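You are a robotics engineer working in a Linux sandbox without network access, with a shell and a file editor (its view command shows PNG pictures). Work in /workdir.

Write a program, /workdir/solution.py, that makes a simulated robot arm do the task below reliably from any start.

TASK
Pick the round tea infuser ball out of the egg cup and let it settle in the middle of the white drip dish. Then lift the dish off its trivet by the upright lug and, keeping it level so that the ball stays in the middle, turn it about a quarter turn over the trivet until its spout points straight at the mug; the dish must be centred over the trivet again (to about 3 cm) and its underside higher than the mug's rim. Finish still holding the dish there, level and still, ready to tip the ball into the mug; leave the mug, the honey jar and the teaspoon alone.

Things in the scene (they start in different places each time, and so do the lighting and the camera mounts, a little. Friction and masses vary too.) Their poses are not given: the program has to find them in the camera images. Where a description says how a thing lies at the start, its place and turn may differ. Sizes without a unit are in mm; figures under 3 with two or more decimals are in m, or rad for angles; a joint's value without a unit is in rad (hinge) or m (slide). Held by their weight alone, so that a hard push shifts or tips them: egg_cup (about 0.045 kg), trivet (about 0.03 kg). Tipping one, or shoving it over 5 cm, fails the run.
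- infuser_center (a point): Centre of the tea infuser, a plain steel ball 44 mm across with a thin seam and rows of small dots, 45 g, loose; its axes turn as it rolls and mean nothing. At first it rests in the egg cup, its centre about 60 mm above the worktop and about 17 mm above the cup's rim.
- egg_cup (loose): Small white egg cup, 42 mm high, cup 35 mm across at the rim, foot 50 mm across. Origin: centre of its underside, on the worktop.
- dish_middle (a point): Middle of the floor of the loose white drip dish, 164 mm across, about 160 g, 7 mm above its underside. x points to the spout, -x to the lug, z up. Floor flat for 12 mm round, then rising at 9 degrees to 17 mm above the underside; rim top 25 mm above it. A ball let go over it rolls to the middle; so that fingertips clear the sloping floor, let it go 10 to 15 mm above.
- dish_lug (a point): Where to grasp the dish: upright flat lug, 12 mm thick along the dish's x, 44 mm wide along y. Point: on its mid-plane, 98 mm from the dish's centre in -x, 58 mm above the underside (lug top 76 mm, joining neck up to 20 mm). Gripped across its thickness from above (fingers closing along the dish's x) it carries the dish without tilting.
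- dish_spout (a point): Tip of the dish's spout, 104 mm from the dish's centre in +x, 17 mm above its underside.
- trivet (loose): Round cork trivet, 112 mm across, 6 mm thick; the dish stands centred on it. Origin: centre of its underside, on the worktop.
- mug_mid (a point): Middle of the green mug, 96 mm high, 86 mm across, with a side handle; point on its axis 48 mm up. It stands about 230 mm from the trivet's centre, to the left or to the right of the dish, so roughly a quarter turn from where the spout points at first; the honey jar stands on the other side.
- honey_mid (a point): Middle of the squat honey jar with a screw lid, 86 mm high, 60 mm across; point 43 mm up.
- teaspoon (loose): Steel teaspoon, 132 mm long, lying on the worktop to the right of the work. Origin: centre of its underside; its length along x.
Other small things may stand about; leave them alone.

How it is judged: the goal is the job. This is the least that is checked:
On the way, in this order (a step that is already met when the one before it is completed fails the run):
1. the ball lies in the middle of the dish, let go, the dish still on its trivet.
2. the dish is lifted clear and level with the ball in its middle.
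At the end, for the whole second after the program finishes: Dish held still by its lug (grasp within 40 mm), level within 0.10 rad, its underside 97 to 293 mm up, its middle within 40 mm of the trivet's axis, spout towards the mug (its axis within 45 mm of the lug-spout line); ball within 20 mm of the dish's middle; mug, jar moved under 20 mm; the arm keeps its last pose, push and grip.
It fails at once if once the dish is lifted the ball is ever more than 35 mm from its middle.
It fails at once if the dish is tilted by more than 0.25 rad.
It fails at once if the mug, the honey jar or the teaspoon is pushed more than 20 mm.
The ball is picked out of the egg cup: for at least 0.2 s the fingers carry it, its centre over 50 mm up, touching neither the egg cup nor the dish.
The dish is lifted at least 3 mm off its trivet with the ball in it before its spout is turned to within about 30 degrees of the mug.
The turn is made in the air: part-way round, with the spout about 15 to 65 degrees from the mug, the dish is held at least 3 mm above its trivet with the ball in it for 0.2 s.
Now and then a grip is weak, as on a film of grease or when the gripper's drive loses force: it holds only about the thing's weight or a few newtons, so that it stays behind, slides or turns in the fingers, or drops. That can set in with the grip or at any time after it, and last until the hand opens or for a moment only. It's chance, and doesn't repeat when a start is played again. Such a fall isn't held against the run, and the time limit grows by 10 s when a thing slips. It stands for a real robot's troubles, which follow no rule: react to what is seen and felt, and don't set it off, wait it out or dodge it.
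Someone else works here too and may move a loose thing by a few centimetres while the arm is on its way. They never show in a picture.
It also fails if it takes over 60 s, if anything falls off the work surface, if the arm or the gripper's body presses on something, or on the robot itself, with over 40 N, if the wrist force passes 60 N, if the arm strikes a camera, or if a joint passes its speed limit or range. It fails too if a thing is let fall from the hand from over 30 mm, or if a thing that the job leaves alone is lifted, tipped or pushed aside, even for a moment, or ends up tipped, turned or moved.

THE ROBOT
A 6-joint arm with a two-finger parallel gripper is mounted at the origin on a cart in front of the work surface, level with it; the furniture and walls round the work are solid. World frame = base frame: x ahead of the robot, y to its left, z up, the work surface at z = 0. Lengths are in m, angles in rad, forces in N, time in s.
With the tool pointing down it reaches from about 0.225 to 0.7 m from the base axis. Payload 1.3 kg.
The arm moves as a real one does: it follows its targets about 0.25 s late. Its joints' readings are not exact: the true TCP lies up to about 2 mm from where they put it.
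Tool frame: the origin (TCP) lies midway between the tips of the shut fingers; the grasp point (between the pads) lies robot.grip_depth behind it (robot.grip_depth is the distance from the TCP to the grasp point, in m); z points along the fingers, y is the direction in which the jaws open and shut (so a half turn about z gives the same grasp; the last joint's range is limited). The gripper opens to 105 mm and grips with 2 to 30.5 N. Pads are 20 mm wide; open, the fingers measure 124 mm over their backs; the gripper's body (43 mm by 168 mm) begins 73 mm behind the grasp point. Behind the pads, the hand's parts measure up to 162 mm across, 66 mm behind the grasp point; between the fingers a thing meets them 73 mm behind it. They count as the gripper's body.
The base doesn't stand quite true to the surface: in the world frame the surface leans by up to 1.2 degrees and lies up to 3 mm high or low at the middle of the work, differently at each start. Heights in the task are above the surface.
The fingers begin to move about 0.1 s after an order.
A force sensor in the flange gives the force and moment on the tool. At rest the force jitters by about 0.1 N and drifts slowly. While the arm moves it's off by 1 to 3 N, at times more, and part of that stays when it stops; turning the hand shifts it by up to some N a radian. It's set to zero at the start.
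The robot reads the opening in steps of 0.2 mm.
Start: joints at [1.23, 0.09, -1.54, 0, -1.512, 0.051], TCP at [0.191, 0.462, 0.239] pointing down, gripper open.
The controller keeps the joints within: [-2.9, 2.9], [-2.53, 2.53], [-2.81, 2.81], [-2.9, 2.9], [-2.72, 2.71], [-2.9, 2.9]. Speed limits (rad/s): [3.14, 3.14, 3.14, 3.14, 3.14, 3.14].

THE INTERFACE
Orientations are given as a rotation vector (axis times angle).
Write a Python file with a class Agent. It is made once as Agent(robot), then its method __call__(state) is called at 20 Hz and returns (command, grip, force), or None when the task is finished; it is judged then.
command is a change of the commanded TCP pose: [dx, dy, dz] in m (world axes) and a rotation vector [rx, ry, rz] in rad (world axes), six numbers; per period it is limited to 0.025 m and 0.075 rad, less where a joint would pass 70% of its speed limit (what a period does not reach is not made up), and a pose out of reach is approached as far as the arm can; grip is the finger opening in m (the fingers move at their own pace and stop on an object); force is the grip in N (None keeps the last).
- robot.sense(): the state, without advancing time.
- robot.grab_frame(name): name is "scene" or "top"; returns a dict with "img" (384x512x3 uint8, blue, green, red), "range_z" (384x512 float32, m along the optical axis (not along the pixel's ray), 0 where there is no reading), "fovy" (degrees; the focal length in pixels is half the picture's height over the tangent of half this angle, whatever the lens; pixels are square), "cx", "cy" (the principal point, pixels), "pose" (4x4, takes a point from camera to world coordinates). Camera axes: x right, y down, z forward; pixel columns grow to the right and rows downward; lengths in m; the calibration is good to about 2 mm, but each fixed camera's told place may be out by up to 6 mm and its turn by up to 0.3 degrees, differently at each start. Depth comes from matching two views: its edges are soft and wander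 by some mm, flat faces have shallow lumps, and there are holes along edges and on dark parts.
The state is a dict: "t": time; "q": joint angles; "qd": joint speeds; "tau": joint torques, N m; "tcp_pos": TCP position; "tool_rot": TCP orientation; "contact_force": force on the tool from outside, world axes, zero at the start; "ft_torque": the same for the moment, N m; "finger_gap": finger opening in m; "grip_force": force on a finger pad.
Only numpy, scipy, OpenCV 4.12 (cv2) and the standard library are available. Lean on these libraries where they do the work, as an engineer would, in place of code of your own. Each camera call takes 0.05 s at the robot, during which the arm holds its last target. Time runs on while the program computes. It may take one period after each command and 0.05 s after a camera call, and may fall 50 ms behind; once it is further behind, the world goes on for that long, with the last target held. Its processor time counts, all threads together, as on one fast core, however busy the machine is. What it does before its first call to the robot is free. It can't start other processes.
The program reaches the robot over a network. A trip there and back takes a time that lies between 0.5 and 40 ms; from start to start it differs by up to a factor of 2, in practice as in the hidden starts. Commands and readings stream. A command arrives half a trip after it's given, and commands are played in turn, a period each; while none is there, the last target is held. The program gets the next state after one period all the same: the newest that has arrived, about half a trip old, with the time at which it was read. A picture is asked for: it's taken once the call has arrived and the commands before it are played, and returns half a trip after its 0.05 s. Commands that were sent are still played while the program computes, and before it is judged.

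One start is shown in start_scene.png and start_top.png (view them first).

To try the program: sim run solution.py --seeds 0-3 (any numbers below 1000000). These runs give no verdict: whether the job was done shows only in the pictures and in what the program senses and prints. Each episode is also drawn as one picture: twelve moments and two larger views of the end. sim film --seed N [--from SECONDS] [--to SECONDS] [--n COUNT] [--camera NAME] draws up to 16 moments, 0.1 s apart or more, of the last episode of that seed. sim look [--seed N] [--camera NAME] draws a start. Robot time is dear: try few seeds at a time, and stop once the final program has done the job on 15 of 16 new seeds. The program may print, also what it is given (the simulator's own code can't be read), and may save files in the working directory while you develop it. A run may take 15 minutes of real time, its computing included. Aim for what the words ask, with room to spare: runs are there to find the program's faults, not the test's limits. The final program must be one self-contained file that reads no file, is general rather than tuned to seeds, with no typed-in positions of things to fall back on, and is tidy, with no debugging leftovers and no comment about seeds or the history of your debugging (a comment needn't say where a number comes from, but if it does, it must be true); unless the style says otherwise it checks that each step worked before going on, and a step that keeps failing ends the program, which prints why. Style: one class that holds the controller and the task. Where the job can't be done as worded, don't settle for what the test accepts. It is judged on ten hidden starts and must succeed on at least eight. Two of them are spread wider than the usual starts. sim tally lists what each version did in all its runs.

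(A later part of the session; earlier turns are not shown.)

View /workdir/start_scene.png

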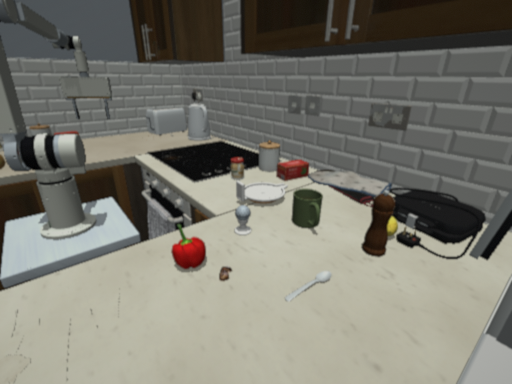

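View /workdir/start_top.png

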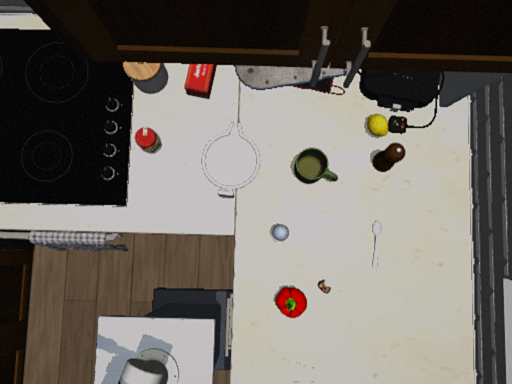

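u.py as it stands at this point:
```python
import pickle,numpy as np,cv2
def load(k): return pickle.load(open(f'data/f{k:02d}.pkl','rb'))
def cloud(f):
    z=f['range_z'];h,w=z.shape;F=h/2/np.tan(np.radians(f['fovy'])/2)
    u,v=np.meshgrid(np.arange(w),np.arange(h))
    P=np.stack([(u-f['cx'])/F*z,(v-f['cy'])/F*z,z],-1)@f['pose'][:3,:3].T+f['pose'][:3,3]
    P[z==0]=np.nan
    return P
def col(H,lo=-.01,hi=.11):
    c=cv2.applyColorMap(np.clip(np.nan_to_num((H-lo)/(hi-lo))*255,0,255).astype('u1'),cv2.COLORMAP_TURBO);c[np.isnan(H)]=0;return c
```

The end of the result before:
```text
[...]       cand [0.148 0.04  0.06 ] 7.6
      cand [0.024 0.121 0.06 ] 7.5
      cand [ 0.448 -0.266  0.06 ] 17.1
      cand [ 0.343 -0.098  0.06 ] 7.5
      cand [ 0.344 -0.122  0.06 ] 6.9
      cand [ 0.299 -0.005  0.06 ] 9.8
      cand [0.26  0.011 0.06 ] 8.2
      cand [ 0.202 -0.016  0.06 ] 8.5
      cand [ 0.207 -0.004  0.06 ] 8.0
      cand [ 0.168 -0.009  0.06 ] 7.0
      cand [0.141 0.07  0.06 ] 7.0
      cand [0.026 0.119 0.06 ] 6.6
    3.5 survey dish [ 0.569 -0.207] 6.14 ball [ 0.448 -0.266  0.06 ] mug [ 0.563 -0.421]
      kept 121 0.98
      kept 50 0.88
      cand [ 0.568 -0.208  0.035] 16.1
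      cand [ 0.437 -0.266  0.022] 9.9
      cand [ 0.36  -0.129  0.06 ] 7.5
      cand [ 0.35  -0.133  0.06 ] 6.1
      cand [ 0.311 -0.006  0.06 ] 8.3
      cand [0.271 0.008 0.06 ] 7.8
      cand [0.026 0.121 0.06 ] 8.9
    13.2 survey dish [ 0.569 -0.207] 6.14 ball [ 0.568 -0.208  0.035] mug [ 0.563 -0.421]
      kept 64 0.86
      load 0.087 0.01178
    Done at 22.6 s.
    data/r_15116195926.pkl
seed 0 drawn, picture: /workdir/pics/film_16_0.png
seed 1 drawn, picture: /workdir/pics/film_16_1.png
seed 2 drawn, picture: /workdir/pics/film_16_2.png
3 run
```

View /workdir/pics/film_16_1.png

```bash
cd /workdir; cat > pl.py <<'E'
from u import *
import sys
np.set_printoptions(precision=3,suppress=True,linewidth=170)
def show(nm,t0,t1,step=2):
    d=pickle.load(open(nm,'rb'))
    for s in d['log'][::step]:
        if t0<=s['t']<=t1:
            y=s['dish_yaw'] or 0
            print(f"{s['t']:.2f}",s['tcp_pos'],f"op {s['opening']:.3f} gap {s['finger_gap']*1e3:.1f} gf {s['grip_force']:.1f}",s['contact_force'],f"M {s['ft_torque']@[-np.sin(y),np.cos(y),0]:.3f} Fx {s['contact_force']@[np.cos(y),np.sin(y),0]:.2f}")
if __name__=='__main__': show(sys.argv[1],float(sys.argv[2]),float(sys.argv[3]),int(sys.argv[4]) if len(sys.argv)>4 else 2)
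E
python3 pl.py data/r_15116195926.pkl 3 23
cat > v.py <<'E'
from u import *
import glob
rows=[]
for nm in sorted(glob.glob('data/r_*')):
    d=pickle.load(open(nm,'rb'));f=d['frames'][-1][2];s=np.s_[90:260,150:350]
    rows.append(cv2.resize(np.hstack([f['img'][s],col(cloud(f)[...,2],.09,.17)[s]]),None,fx=3,fy=3,interpolation=0))
cv2.imwrite('pics/a.png',np.vstack(rows))
E
python3 v.py
```

View /workdir/pics/a.png

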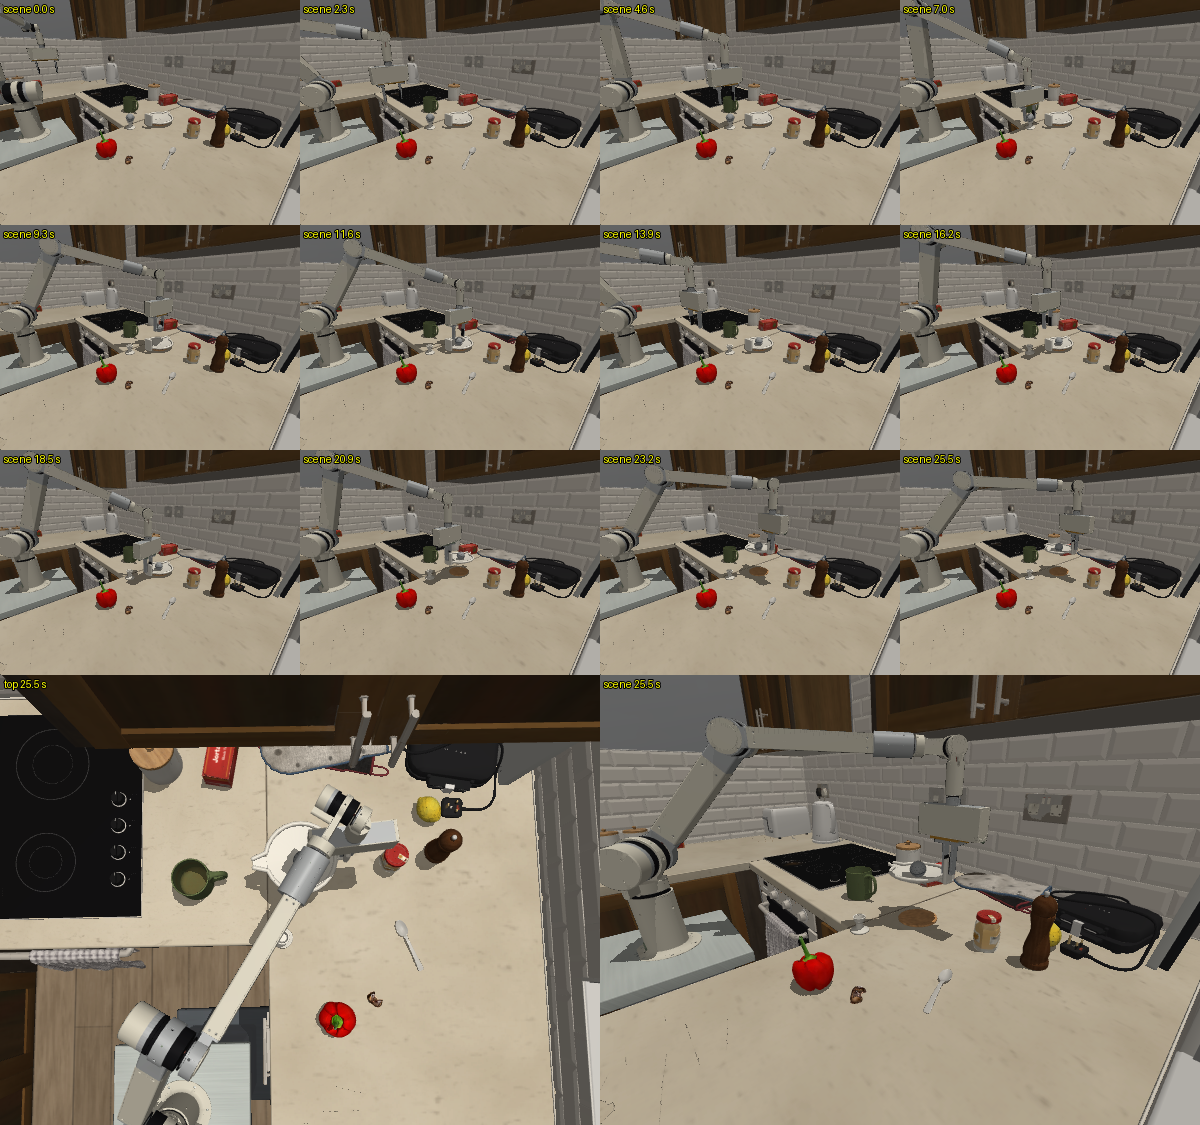

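```text
3.48 [ 0.269 -0.143  0.154] op 0.070 gap 69.9 gf 0.0 [0.294 0.512 0.202] M 0.010 Fx 0.22
4.00 [ 0.27  -0.144  0.154] op 0.070 gap 69.9 gf 0.0 [0.322 0.965 0.776] M -0.007 Fx 0.18
4.10 [ 0.271 -0.145  0.152] op 0.070 gap 69.9 gf 0.0 [-0.037  0.484 -0.065] M 0.054 Fx -0.10
4.20 [ 0.278 -0.15   0.152] op 0.070 gap 69.9 gf 0.0 [-1.401  1.773  0.422] M 0.039 Fx -1.63
4.30 [ 0.295 -0.161  0.153] op 0.070 gap 69.9 gf 0.0 [ 0.46   1.383 -0.318] M 0.058 Fx 0.26
4.40 [ 0.319 -0.178  0.154] op 0.070 gap 69.9 gf 0.0 [-1.755  0.871 -0.553] M 0.041 Fx -1.86
4.50 [ 0.348 -0.199  0.155] op 0.070 gap 69.9 gf 0.0 [-2.838  2.741  2.618] M -0.008 Fx -3.19
4.60 [ 0.379 -0.22   0.155] op 0.070 gap 69.9 gf 0.0 [0.766 0.141 0.805] M -0.009 Fx 0.74
4.70 [ 0.406 -0.24   0.154] op 0.070 gap 69.9 gf 0.0 [ 0.806 -0.77   1.407] M -0.022 Fx 0.91
4.80 [ 0.426 -0.254  0.152] op 0.070 gap 69.9 gf 0.0 [ 1.159  1.035 -0.565] M -0.046 Fx 1.00
4.90 [ 0.436 -0.262  0.149] op 0.070 gap 69.9 gf 0.0 [ 0.05  -0.054 -0.027] M -0.037 Fx 0.06
5.00 [ 0.442 -0.266  0.144] op 0.070 gap 69.9 gf 0.0 [-0.41   0.436 -1.734] M -0.018 Fx -0.47
5.10 [ 0.445 -0.268  0.136] op 0.070 gap 69.9 gf 0.0 [ 0.938 -0.509 -1.085] M -0.002 Fx 1.00
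5.20 [ 0.447 -0.269  0.128] op 0.070 gap 69.9 gf 0.0 [ 0.15   0.314 -0.697] M -0.030 Fx 0.11
5.30 [ 0.447 -0.269  0.122] op 0.070 gap 69.9 gf 0.0 [-0.111  0.936 -0.504] M -0.016 Fx -0.24
5.40 [ 0.447 -0.269  0.119] op 0.070 gap 69.9 gf 0.0 [-0.235  0.973  0.514] M -0.008 Fx -0.37
5.50 [ 0.447 -0.269  0.118] op 0.070 gap 69.9 gf 0.0 [-0.476  0.29   0.349] M -0.013 Fx -0.51
5.60 [ 0.447 -0.269  0.117] op 0.070 gap 69.9 gf 0.0 [-0.033  0.77   0.422] M -0.010 Fx -0.14
5.81 [ 0.447 -0.269  0.117] op 0.070 gap 69.9 gf 0.0 [0.124 0.307 0.76 ] M -0.017 Fx 0.08
5.91 [ 0.447 -0.269  0.116] op 0.070 gap 69.9 gf 0.0 [0.191 0.255 0.998] M -0.016 Fx 0.15
6.01 [ 0.447 -0.269  0.113] op 0.070 gap 69.9 gf 0.0 [0.063 0.558 0.391] M -0.001 Fx -0.02
6.11 [ 0.447 -0.269  0.108] op 0.070 gap 69.9 gf 0.0 [0.255 0.475 0.592] M -0.007 Fx 0.19
6.21 [ 0.447 -0.269  0.1  ] op 0.070 gap 69.9 gf 0.0 [-0.077  0.475  0.221] M 0.011 Fx -0.14
6.31 [ 0.446 -0.269  0.09 ] op 0.070 gap 69.9 gf 0.0 [ 0.393  0.707 -0.063] M -0.006 Fx 0.29
6.41 [ 0.447 -0.268  0.08 ] op 0.070 gap 69.9 gf 0.0 [-0.168  0.107 -0.081] M 0.001 Fx -0.18
6.51 [ 0.447 -0.268  0.069] op 0.070 gap 69.9 gf 0.0 [ 0.188 -0.199  0.788] M -0.009 Fx 0.21
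6.61 [ 0.447 -0.267  0.061] op 0.070 gap 69.9 gf 0.0 [-0.116  0.06  -0.957] M -0.005 Fx -0.12
6.71 [ 0.447 -0.267  0.055] op 0.070 gap 69.9 gf 0.0 [ 1.414  0.338 -0.914] M 0.005 Fx 1.35
6.81 [ 0.447 -0.267  0.052] op 0.070 gap 69.9 gf 0.0 [1.354 0.347 0.828] M -0.001 Fx 1.29
6.91 [ 0.447 -0.267  0.05 ] op 0.070 gap 69.9 gf 0.0 [-0.02   0.664  0.485] M -0.014 Fx -0.11
7.01 [ 0.447 -0.267  0.05 ] op 0.062 gap 69.9 gf 0.0 [0.309 0.394 0.686] M -0.012 Fx 0.25
7.11 [ 0.447 -0.267  0.049] op 0.054 gap 67.6 gf 0.0 [0.032 0.294 0.677] M -0.014 Fx -0.01
7.21 [ 0.447 -0.267  0.049] op 0.046 gap 60.2 gf 0.0 [-0.181  0.457  0.78 ] M -0.018 Fx -0.24
7.31 [ 0.447 -0.267  0.049] op 0.038 gap 52.4 gf 0.0 [-0.266  0.541  0.849] M -0.019 Fx -0.34
7.41 [ 0.447 -0.267  0.049] op 0.000 gap 44.5 gf 0.2 [-0.113  0.577  0.815] M -0.073 Fx -0.19
7.51 [ 0.447 -0.267  0.049] op 0.000 gap 43.1 gf 15.0 [-0.056  0.575  0.443] M -0.032 Fx -0.14
7.61 [ 0.447 -0.267  0.049] op 0.000 gap 43.1 gf 15.0 [0.094 0.712 0.905] M -0.038 Fx -0.01
7.71 [ 0.447 -0.267  0.049] op 0.000 gap 43.1 gf 15.0 [ 0.461 -0.084 -0.228] M -0.057 Fx 0.47
7.81 [ 0.444 -0.265  0.052] op 0.000 gap 43.1 gf 15.0 [-1.051 -0.061 -1.476] M 0.020 Fx -1.03
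7.91 [ 0.444 -0.265  0.065] op 0.000 gap 43.1 gf 15.0 [-1.14  -0.705 -0.811] M 0.022 Fx -1.03
8.01 [ 0.447 -0.267  0.082] op 0.000 gap 43.1 gf 15.0 [0.335 0.53  0.846] M -0.005 Fx 0.26
8.11 [ 0.448 -0.267  0.094] op 0.000 gap 43.1 gf 15.0 [1.412 0.277 1.107] M 0.020 Fx 1.36
8.21 [ 0.449 -0.267  0.1  ] op 0.000 gap 43.1 gf 15.0 [-0.371  0.229 -1.161] M 0.025 Fx -0.40
8.31 [ 0.453 -0.266  0.104] op 0.000 gap 43.1 gf 15.0 [-0.446  0.794 -1.373] M 0.025 Fx -0.55
8.41 [ 0.462 -0.262  0.107] op 0.000 gap 43.1 gf 15.0 [ 0.531 -0.011 -0.387] M 0.013 Fx 0.53
8.51 [ 0.473 -0.256  0.107] op 0.000 gap 43.1 gf 15.0 [-0.441 -0.077 -0.816] M 0.009 Fx -0.43
8.61 [ 0.487 -0.249  0.106] op 0.000 gap 43.1 gf 15.0 [ 0.088 -0.291 -1.755] M -0.005 Fx 0.13
8.71 [ 0.503 -0.242  0.107] op 0.000 gap 43.1 gf 15.0 [ 0.556 -0.173 -2.138] M 0.009 Fx 0.57
8.81 [ 0.519 -0.234  0.107] op 0.000 gap 43.1 gf 15.0 [-0.006 -0.656 -0.05 ] M -0.002 Fx 0.09
8.91 [ 0.534 -0.226  0.107] op 0.000 gap 43.1 gf 15.0 [-0.741 -0.04  -0.235] M -0.004 Fx -0.73
9.01 [ 0.547 -0.22   0.107] op 0.000 gap 43.1 gf 15.0 [-1.431  0.518 -0.187] M -0.021 Fx -1.49
9.11 [ 0.557 -0.215  0.107] op 0.000 gap 43.1 gf 15.0 [-0.269 -0.009 -0.549] M -0.014 Fx -0.27
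9.21 [ 0.563 -0.212  0.107] op 0.000 gap 43.1 gf 15.0 [ 0.532  0.195 -1.605] M -0.023 Fx 0.50
9.31 [ 0.565 -0.21   0.106] op 0.000 gap 43.1 gf 15.0 [ 0.162  0.224 -0.446] M -0.013 Fx 0.13
9.41 [ 0.567 -0.21   0.106] op 0.000 gap 43.1 gf 15.0 [-0.385  0.491 -0.172] M -0.011 Fx -0.45
9.51 [ 0.567 -0.21   0.106] op 0.000 gap 43.1 gf 15.0 [-0.38  -0.329 -0.208] M -0.002 Fx -0.33
9.71 [ 0.568 -0.209  0.106] op 0.000 gap 43.1 gf 15.0 [-0.238 -0.106 -0.04 ] M -0.015 Fx -0.22
9.81 [ 0.568 -0.209  0.106] op 0.000 gap 43.1 gf 15.0 [-0.478  0.166 -0.323] M -0.009 Fx -0.50
9.91 [ 0.568 -0.209  0.106] op 0.000 gap 43.1 gf 15.0 [-0.267 -0.505 -0.647] M 0.022 Fx -0.19
10.01 [ 0.57  -0.21   0.104] op 0.000 gap 43.1 gf 15.0 [-0.443  0.651  1.021] M -0.013 Fx -0.53
10.11 [ 0.57  -0.21   0.098] op 0.000 gap 43.1 gf 15.0 [ 0.417 -0.461 -0.045] M -0.003 Fx 0.48
10.21 [ 0.569 -0.209  0.088] op 0.000 gap 43.1 gf 15.0 [-0.043 -0.     0.104] M -0.007 Fx -0.04
10.31 [ 0.569 -0.209  0.077] op 0.000 gap 43.1 gf 15.0 [ 1.151 -0.209 -0.638] M 0.006 Fx 1.17
10.41 [ 0.568 -0.209  0.066] op 0.000 gap 43.1 gf 15.0 [ 0.009 -0.032 -0.083] M -0.005 Fx 0.01
10.51 [ 0.568 -0.208  0.056] op 0.000 gap 43.1 gf 15.0 [0.396 0.691 0.129] M -0.006 Fx 0.30
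10.61 [ 0.568 -0.208  0.048] op 0.000 gap 43.1 gf 15.0 [ 0.562 -0.065 -0.931] M 0.009 Fx 0.57
10.71 [ 0.568 -0.208  0.042] op 0.000 gap 43.1 gf 15.0 [ 1.293  1.288 -0.415] M 0.012 Fx 1.10
10.81 [ 0.568 -0.208  0.039] op 0.000 gap 43.1 gf 15.0 [ 0.321  0.343 -0.136] M 0.001 Fx 0.27
10.91 [ 0.568 -0.208  0.037] op 0.000 gap 43.1 gf 15.0 [ 0.263 -0.328 -0.187] M 0.001 Fx 0.31
11.01 [ 0.569 -0.208  0.037] op 0.064 gap 43.1 gf 15.0 [ 0.374 -0.377  0.08 ] M -0.001 Fx 0.42
11.11 [ 0.569 -0.208  0.036] op 0.064 gap 48.1 gf 0.0 [0.241 0.071 0.597] M 0.006 Fx 0.23
11.21 [ 0.569 -0.208  0.036] op 0.064 gap 61.6 gf 0.0 [ 0.443 -0.184  0.609] M -0.009 Fx 0.46
11.31 [ 0.569 -0.208  0.036] op 0.064 gap 63.6 gf 0.0 [0.347 0.015 0.837] M -0.003 Fx 0.34
11.41 [ 0.568 -0.208  0.036] op 0.064 gap 64.0 gf 0.0 [ 0.676 -0.14   1.105] M -0.040 Fx 0.69
11.51 [ 0.565 -0.207  0.037] op 0.064 gap 64.0 gf 0.0 [ 0.424  0.459 -1.11 ] M 0.013 Fx 0.36
11.61 [ 0.565 -0.206  0.049] op 0.064 gap 64.0 gf 0.0 [-0.254  0.817 -1.86 ] M -0.002 Fx -0.36
11.71 [ 0.567 -0.207  0.069] op 0.064 gap 64.0 gf 0.0 [ 0.396  1.303 -0.193] M 0.002 Fx 0.21
11.81 [ 0.568 -0.207  0.09 ] op 0.064 gap 64.0 gf 0.0 [ 0.607 -0.39   0.802] M -0.004 Fx 0.65
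11.91 [ 0.568 -0.207  0.111] op 0.064 gap 64.0 gf 0.0 [0.681 0.391 0.384] M -0.009 Fx 0.62
12.01 [ 0.569 -0.207  0.129] op 0.064 gap 64.0 gf 0.0 [-0.074 -0.043  0.644] M 0.000 Fx -0.07
12.11 [ 0.568 -0.208  0.14 ] op 0.064 gap 64.0 gf 0.0 [ 0.28   0.738 -0.679] M -0.007 Fx 0.17
12.21 [ 0.565 -0.208  0.148] op 0.064 gap 64.0 gf 0.0 [ 2.001 -0.91  -0.241] M -0.032 Fx 2.11
12.31 [ 0.554 -0.206  0.151] op 0.064 gap 64.0 gf 0.0 [ 1.909 -0.128 -0.098] M -0.014 Fx 1.91
12.41 [ 0.534 -0.202  0.153] op 0.064 gap 64.0 gf 0.0 [1.095 0.849 0.748] M -0.047 Fx 0.97
12.51 [ 0.506 -0.196  0.154] op 0.064 gap 64.0 gf 0.0 [ 2.066 -1.903  0.142] M -0.035 Fx 2.31
12.61 [ 0.471 -0.188  0.155] op 0.064 gap 64.0 gf 0.0 [ 1.104 -1.6   -0.182] M -0.013 Fx 1.32
12.71 [ 0.432 -0.18   0.156] op 0.064 gap 64.0 gf 0.0 [ 1.212 -0.566  1.907] M -0.020 Fx 1.28
12.81 [ 0.393 -0.171  0.157] op 0.064 gap 64.0 gf 0.0 [0.473 1.73  2.407] M -0.006 Fx 0.23
12.91 [ 0.355 -0.163  0.157] op 0.064 gap 64.0 gf 0.0 [-0.8    0.972 -0.601] M 0.044 Fx -0.93
13.01 [ 0.323 -0.155  0.157] op 0.064 gap 64.0 gf 0.0 [ 0.146  0.834 -0.639] M 0.051 Fx 0.03
13.11 [ 0.299 -0.15   0.156] op 0.064 gap 64.0 gf 0.0 [ 0.944  0.57  -0.066] M 0.055 Fx 0.86
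13.21 [ 0.284 -0.146  0.155] op 0.040 gap 64.0 gf 0.0 [ 0.414 -0.234 -0.649] M 0.043 Fx 0.44
13.72 [ 0.269 -0.143  0.152] op 0.040 gap 64.0 gf 0.0 [ 0.965  0.286 -0.532] M 0.024 Fx 0.92
13.82 [ 0.27  -0.143  0.152] op 0.040 gap 50.0 gf 0.0 [ 0.053 -0.373 -0.561] M 0.069 Fx 0.10
13.93 [ 0.28  -0.146  0.152] op 0.040 gap 41.2 gf 0.0 [-0.9    1.262  0.722] M 0.043 Fx -1.07
14.03 [ 0.3   -0.152  0.153] op 0.040 gap 40.1 gf 0.0 [-1.674 -0.01   0.134] M 0.034 Fx -1.66
14.12 [ 0.33  -0.161  0.155] op 0.040 gap 40.1 gf 0.0 [0.707 0.828 0.232] M 0.017 Fx 0.59
14.22 [ 0.365 -0.171  0.157] op 0.040 gap 40.1 gf 0.0 [-1.745 -0.097 -0.425] M -0.011 Fx -1.71
14.32 [ 0.401 -0.18   0.157] op 0.040 gap 40.1 gf 0.0 [ 1.694  0.792 -1.435] M -0.030 Fx 1.57
14.43 [ 0.431 -0.188  0.156] op 0.040 gap 40.1 gf 0.0 [ 1.279 -1.099  0.187] M -0.056 Fx 1.42
14.53 [ 0.45  -0.193  0.154] op 0.040 gap 40.1 gf 0.0 [-1.108 -0.361 -0.818] M -0.060 Fx -1.05
14.62 [ 0.46  -0.196  0.15 ] op 0.040 gap 40.1 gf 0.0 [-0.021  0.493  0.886] M -0.024 Fx -0.09
14.72 [ 0.465 -0.196  0.142] op 0.040 gap 40.1 gf 0.0 [-0.035  0.397  0.837] M -0.013 Fx -0.09
14.82 [ 0.469 -0.197  0.134] op 0.040 gap 40.1 gf 0.0 [ 0.025 -0.316  0.266] M -0.021 Fx 0.07
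14.93 [ 0.471 -0.197  0.126] op 0.040 gap 40.1 gf 0.0 [-1.077  0.517  0.133] M 0.004 Fx -1.14
15.03 [ 0.471 -0.196  0.122] op 0.040 gap 40.1 gf 0.0 [-0.704 -0.387  0.2  ] M -0.007 Fx -0.64
15.12 [ 0.471 -0.196  0.119] op 0.040 gap 40.1 gf 0.0 [-0.426  0.299  0.639] M -0.011 Fx -0.46
15.22 [ 0.471 -0.196  0.118] op 0.040 gap 40.1 gf 0.0 [0.071 0.147 0.372] M -0.015 Fx 0.05
15.43 [ 0.471 -0.196  0.117] op 0.040 gap 40.1 gf 0.0 [0.587 0.357 0.628] M 0.006 Fx 0.53
15.53 [ 0.471 -0.196  0.117] op 0.040 gap 40.1 gf 0.0 [0.101 0.185 0.823] M -0.009 Fx 0.07
15.62 [ 0.471 -0.196  0.116] op 0.040 gap 40.1 gf 0.0 [0.099 0.086 0.893] M 0.004 Fx 0.09
15.72 [ 0.471 -0.196  0.112] op 0.040 gap 40.1 gf 0.0 [0.494 0.059 0.808] M -0.004 Fx 0.48
15.82 [ 0.471 -0.196  0.106] op 0.040 gap 40.1 gf 0.0 [0.123 0.722 1.18 ] M -0.005 Fx 0.02
15.93 [ 0.471 -0.195  0.097] op 0.040 gap 40.1 gf 0.0 [1.04  1.179 1.397] M -0.007 Fx 0.87
16.02 [ 0.471 -0.195  0.087] op 0.040 gap 40.1 gf 0.0 [0.756 0.004 0.695] M 0.004 Fx 0.75
16.12 [ 0.471 -0.195  0.076] op 0.040 gap 40.1 gf 0.0 [-0.122  0.032 -0.113] M -0.006 Fx -0.13
16.23 [ 0.471 -0.195  0.066] op 0.040 gap 40.1 gf 0.0 [ 0.235 -0.641  0.17 ] M -0.005 Fx 0.32
16.32 [ 0.471 -0.195  0.058] op 0.040 gap 40.1 gf 0.0 [0.549 0.37  0.675] M 0.002 Fx 0.49
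16.43 [ 0.471 -0.194  0.052] op 0.040 gap 40.1 gf 0.0 [0.7   0.448 0.007] M 0.010 Fx 0.63
16.52 [ 0.471 -0.194  0.049] op 0.040 gap 40.1 gf 0.0 [ 0.448 -0.669  0.038] M 0.007 Fx 0.54
16.62 [ 0.471 -0.194  0.047] op 0.040 gap 40.1 gf 0.0 [-0.333  0.609  0.069] M -0.013 Fx -0.41
16.73 [ 0.471 -0.194  0.047] op 0.032 gap 40.1 gf 0.0 [-0.131 -0.252  0.042] M -0.010 Fx -0.09
16.82 [ 0.471 -0.194  0.046] op 0.024 gap 37.6 gf 0.0 [-0.401 -0.227  0.232] M -0.013 Fx -0.37
16.93 [ 0.471 -0.194  0.046] op 0.016 gap 30.2 gf 0.0 [-0.313 -0.263  0.336] M 0.008 Fx -0.27
17.02 [ 0.471 -0.194  0.046] op 0.008 gap 22.4 gf 0.0 [ 0.088 -0.266 -0.055] M 0.005 Fx 0.12
17.12 [ 0.471 -0.194  0.046] op 0.000 gap 14.4 gf 0.5 [-0.067 -0.22  -0.593] M -0.074 Fx -0.04
17.23 [ 0.471 -0.194  0.046] op 0.000 gap 11.8 gf 30.0 [-0.328  0.29   0.364] M 0.055 Fx -0.37
17.32 [ 0.471 -0.194  0.046] op 0.000 gap 11.8 gf 30.0 [-0.33   0.14   0.349] M 0.053 Fx -0.35
17.43 [ 0.471 -0.194  0.046] op 0.000 gap 11.8 gf 30.0 [-0.598 -0.098  0.282] M 0.051 Fx -0.58
17.52 [ 0.471 -0.194  0.046] op 0.000 gap 11.8 gf 30.0 [-0.465 -0.119  0.091] M 0.040 Fx -0.44
17.62 [ 0.471 -0.194  0.046] op 0.000 gap 11.8 gf 30.0 [ 0.699 -0.568 -0.108] M -0.101 Fx 0.77
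17.73 [ 0.47  -0.194  0.046] op 0.000 gap 11.8 gf 30.0 [ 0.566 -0.507  0.056] M -0.269 Fx 0.63
17.82 [ 0.469 -0.193  0.047] op 0.000 gap 11.8 gf 30.0 [ 1.168  0.261 -0.321] M -0.170 Fx 1.12
17.93 [ 0.468 -0.193  0.049] op 0.000 gap 11.8 gf 30.0 [-0.305 -0.03  -2.214] M 0.169 Fx -0.30
18.02 [ 0.469 -0.193  0.053] op 0.000 gap 11.8 gf 30.0 [-0.023 -0.876 -1.317] M 0.155 Fx 0.10
18.12 [ 0.47  -0.194  0.055] op 0.000 gap 11.8 gf 30.0 [ 0.148  0.623 -1.777] M 0.153 Fx 0.06
18.23 [ 0.471 -0.194  0.057] op 0.000 gap 11.8 gf 30.0 [ 0.58   0.307 -1.459] M 0.126 Fx 0.53
18.32 [ 0.471 -0.194  0.057] op 0.000 gap 11.8 gf 30.0 [ 0.231  0.676 -1.368] M 0.128 Fx 0.13
18.43 [ 0.471 -0.194  0.058] op 0.000 gap 11.8 gf 30.0 [-0.299  0.611 -1.556] M 0.146 Fx -0.38
18.52 [ 0.471 -0.194  0.058] op 0.000 gap 11.8 gf 30.0 [-0.124  0.874 -2.303] M 0.138 Fx -0.24
18.62 [ 0.471 -0.194  0.059] op 0.000 gap 11.8 gf 30.0 [ 0.031  0.238 -2.083] M 0.147 Fx -0.00
18.73 [ 0.471 -0.194  0.061] op 0.000 gap 11.8 gf 30.0 [ 0.771  0.47  -2.125] M 0.162 Fx 0.70
18.82 [ 0.471 -0.194  0.066] op 0.000 gap 11.8 gf 30.0 [ 0.735  0.773 -2.639] M 0.158 Fx 0.62
18.93 [ 0.471 -0.194  0.072] op 0.000 gap 11.8 gf 30.0 [ 0.335  0.439 -2.833] M 0.150 Fx 0.27
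19.02 [ 0.471 -0.194  0.081] op 0.000 gap 11.8 gf 30.0 [-0.332  0.158 -3.397] M 0.154 Fx -0.35
19.12 [ 0.471 -0.195  0.09 ] op 0.000 gap 11.8 gf 30.0 [ 1.035 -0.652 -1.776] M 0.159 Fx 1.12
19.23 [ 0.471 -0.195  0.101] op 0.000 gap 11.8 gf 30.0 [ 0.53  -0.248 -1.471] M 0.156 Fx 0.56
19.32 [ 0.471 -0.196  0.112] op 0.000 gap 11.8 gf 30.0 [ 0.326  0.197 -2.017] M 0.153 Fx 0.30
19.43 [ 0.471 -0.196  0.123] op 0.000 gap 11.8 gf 30.0 [ 0.175  0.413 -3.487] M 0.147 Fx 0.12
19.52 [ 0.471 -0.196  0.134] op 0.000 gap 11.8 gf 30.0 [-0.144 -0.359 -2.292] M 0.145 Fx -0.09
19.62 [ 0.471 -0.196  0.143] op 0.000 gap 11.8 gf 30.0 [ 0.548 -0.562 -2.901] M 0.150 Fx 0.62
19.73 [ 0.471 -0.197  0.15 ] op 0.000 gap 11.8 gf 30.0 [ 0.15  -0.751 -1.518] M 0.143 Fx 0.25
19.82 [ 0.471 -0.197  0.156] op 0.000 gap 11.8 gf 30.0 [ 0.376  0.212 -1.825] M 0.145 Fx 0.34
19.93 [ 0.471 -0.197  0.159] op 0.000 gap 11.8 gf 30.0 [-0.194  0.506 -2.352] M 0.166 Fx -0.28
20.02 [ 0.47  -0.197  0.16 ] op 0.000 gap 11.8 gf 30.0 [ 0.175  0.084 -1.87 ] M 0.153 Fx 0.15
20.12 [ 0.47  -0.196  0.161] op 0.000 gap 11.8 gf 30.0 [ 0.081 -0.307 -2.368] M 0.154 Fx 0.16
20.23 [ 0.471 -0.194  0.162] op 0.000 gap 11.8 gf 30.0 [ 0.643  0.345 -2.865] M 0.156 Fx 0.50
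20.32 [ 0.473 -0.19   0.163] op 0.000 gap 11.8 gf 30.0 [ 0.647 -1.356 -1.449] M 0.160 Fx 1.12
20.43 [ 0.475 -0.186  0.164] op 0.000 gap 11.8 gf 30.0 [-0.418 -0.897 -1.44 ] M 0.144 Fx 0.04
20.52 [ 0.477 -0.18   0.165] op 0.000 gap 11.8 gf 30.0 [-0.989 -0.572 -2.886] M 0.152 Fx -0.53
20.62 [ 0.479 -0.173  0.165] op 0.000 gap 11.8 gf 30.0 [-0.872 -0.025 -2.355] M 0.131 Fx -0.67
20.73 [ 0.482 -0.166  0.165] op 0.000 gap 11.8 gf 30.0 [ 0.317 -0.035 -2.128] M 0.147 Fx 0.25
20.82 [ 0.486 -0.158  0.166] op 0.000 gap 11.8 gf 30.0 [-2.129 -0.77  -0.959] M 0.137 Fx -0.79
20.93 [ 0.492 -0.151  0.167] op 0.000 gap 11.8 gf 30.0 [-1.379 -0.864 -0.661] M 0.129 Fx -0.06
21.02 [ 0.499 -0.144  0.168] op 0.000 gap 11.8 gf 30.0 [-0.227  0.98  -0.364] M 0.143 Fx -0.97
21.12 [ 0.506 -0.137  0.168] op 0.000 gap 11.8 gf 30.0 [-0.987 -1.081 -1.687] M 0.142 Fx 0.61
21.23 [ 0.514 -0.131  0.168] op 0.000 gap 11.8 gf 30.0 [-3.663  0.691 -1.428] M 0.120 Fx -1.77
21.32 [ 0.522 -0.126  0.168] op 0.000 gap 11.8 gf 30.0 [-1.258  0.067 -0.78 ] M 0.135 Fx -0.35
21.43 [ 0.531 -0.122  0.169] op 0.000 gap 11.8 gf 30.0 [-1.085 -1.058 -1.066] M 0.138 Fx 0.88
21.52 [ 0.539 -0.119  0.169] op 0.000 gap 11.8 gf 30.0 [-1.182 -0.777 -2.119] M 0.132 Fx 0.67
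21.62 [ 0.546 -0.117  0.169] op 0.000 gap 11.8 gf 30.0 [-2.676 -0.294 -1.797] M 0.142 Fx 0.19
21.73 [ 0.553 -0.116  0.169] op 0.000 gap 11.8 gf 30.0 [-2.273 -1.764 -0.669] M 0.127 Fx 1.76
21.82 [ 0.559 -0.115  0.169] op 0.000 gap 11.8 gf 30.0 [-1.105 -2.56  -1.983] M 0.143 Fx 2.58
21.93 [ 0.563 -0.114  0.169] op 0.000 gap 11.8 gf 30.0 [-1.201 -1.049 -1.039] M 0.149 Fx 1.08
22.02 [ 0.567 -0.114  0.169] op 0.000 gap 11.8 gf 30.0 [-1.753 -2.327 -0.904] M 0.137 Fx 2.37
22.12 [ 0.569 -0.114  0.168] op 0.000 gap 11.8 gf 30.0 [-1.618 -0.973 -0.705] M 0.131 Fx 1.01
22.23 [ 0.569 -0.113  0.167] op 0.000 gap 11.8 gf 30.0 [-1.52  -1.155 -1.51 ] M 0.134 Fx 1.19
22.32 [ 0.57  -0.113  0.165] op 0.000 gap 11.8 gf 30.0 [-1.757 -1.534 -1.003] M 0.128 Fx 1.58
22.43 [ 0.57  -0.113  0.165] op 0.000 gap 11.8 gf 30.0 [-1.953 -1.977 -1.688] M 0.146 Fx 2.03
22.62 [ 0.57  -0.113  0.164] op 0.000 gap 11.8 gf 30.0 [-1.974 -2.179 -1.71 ] M 0.154 Fx 2.23
```

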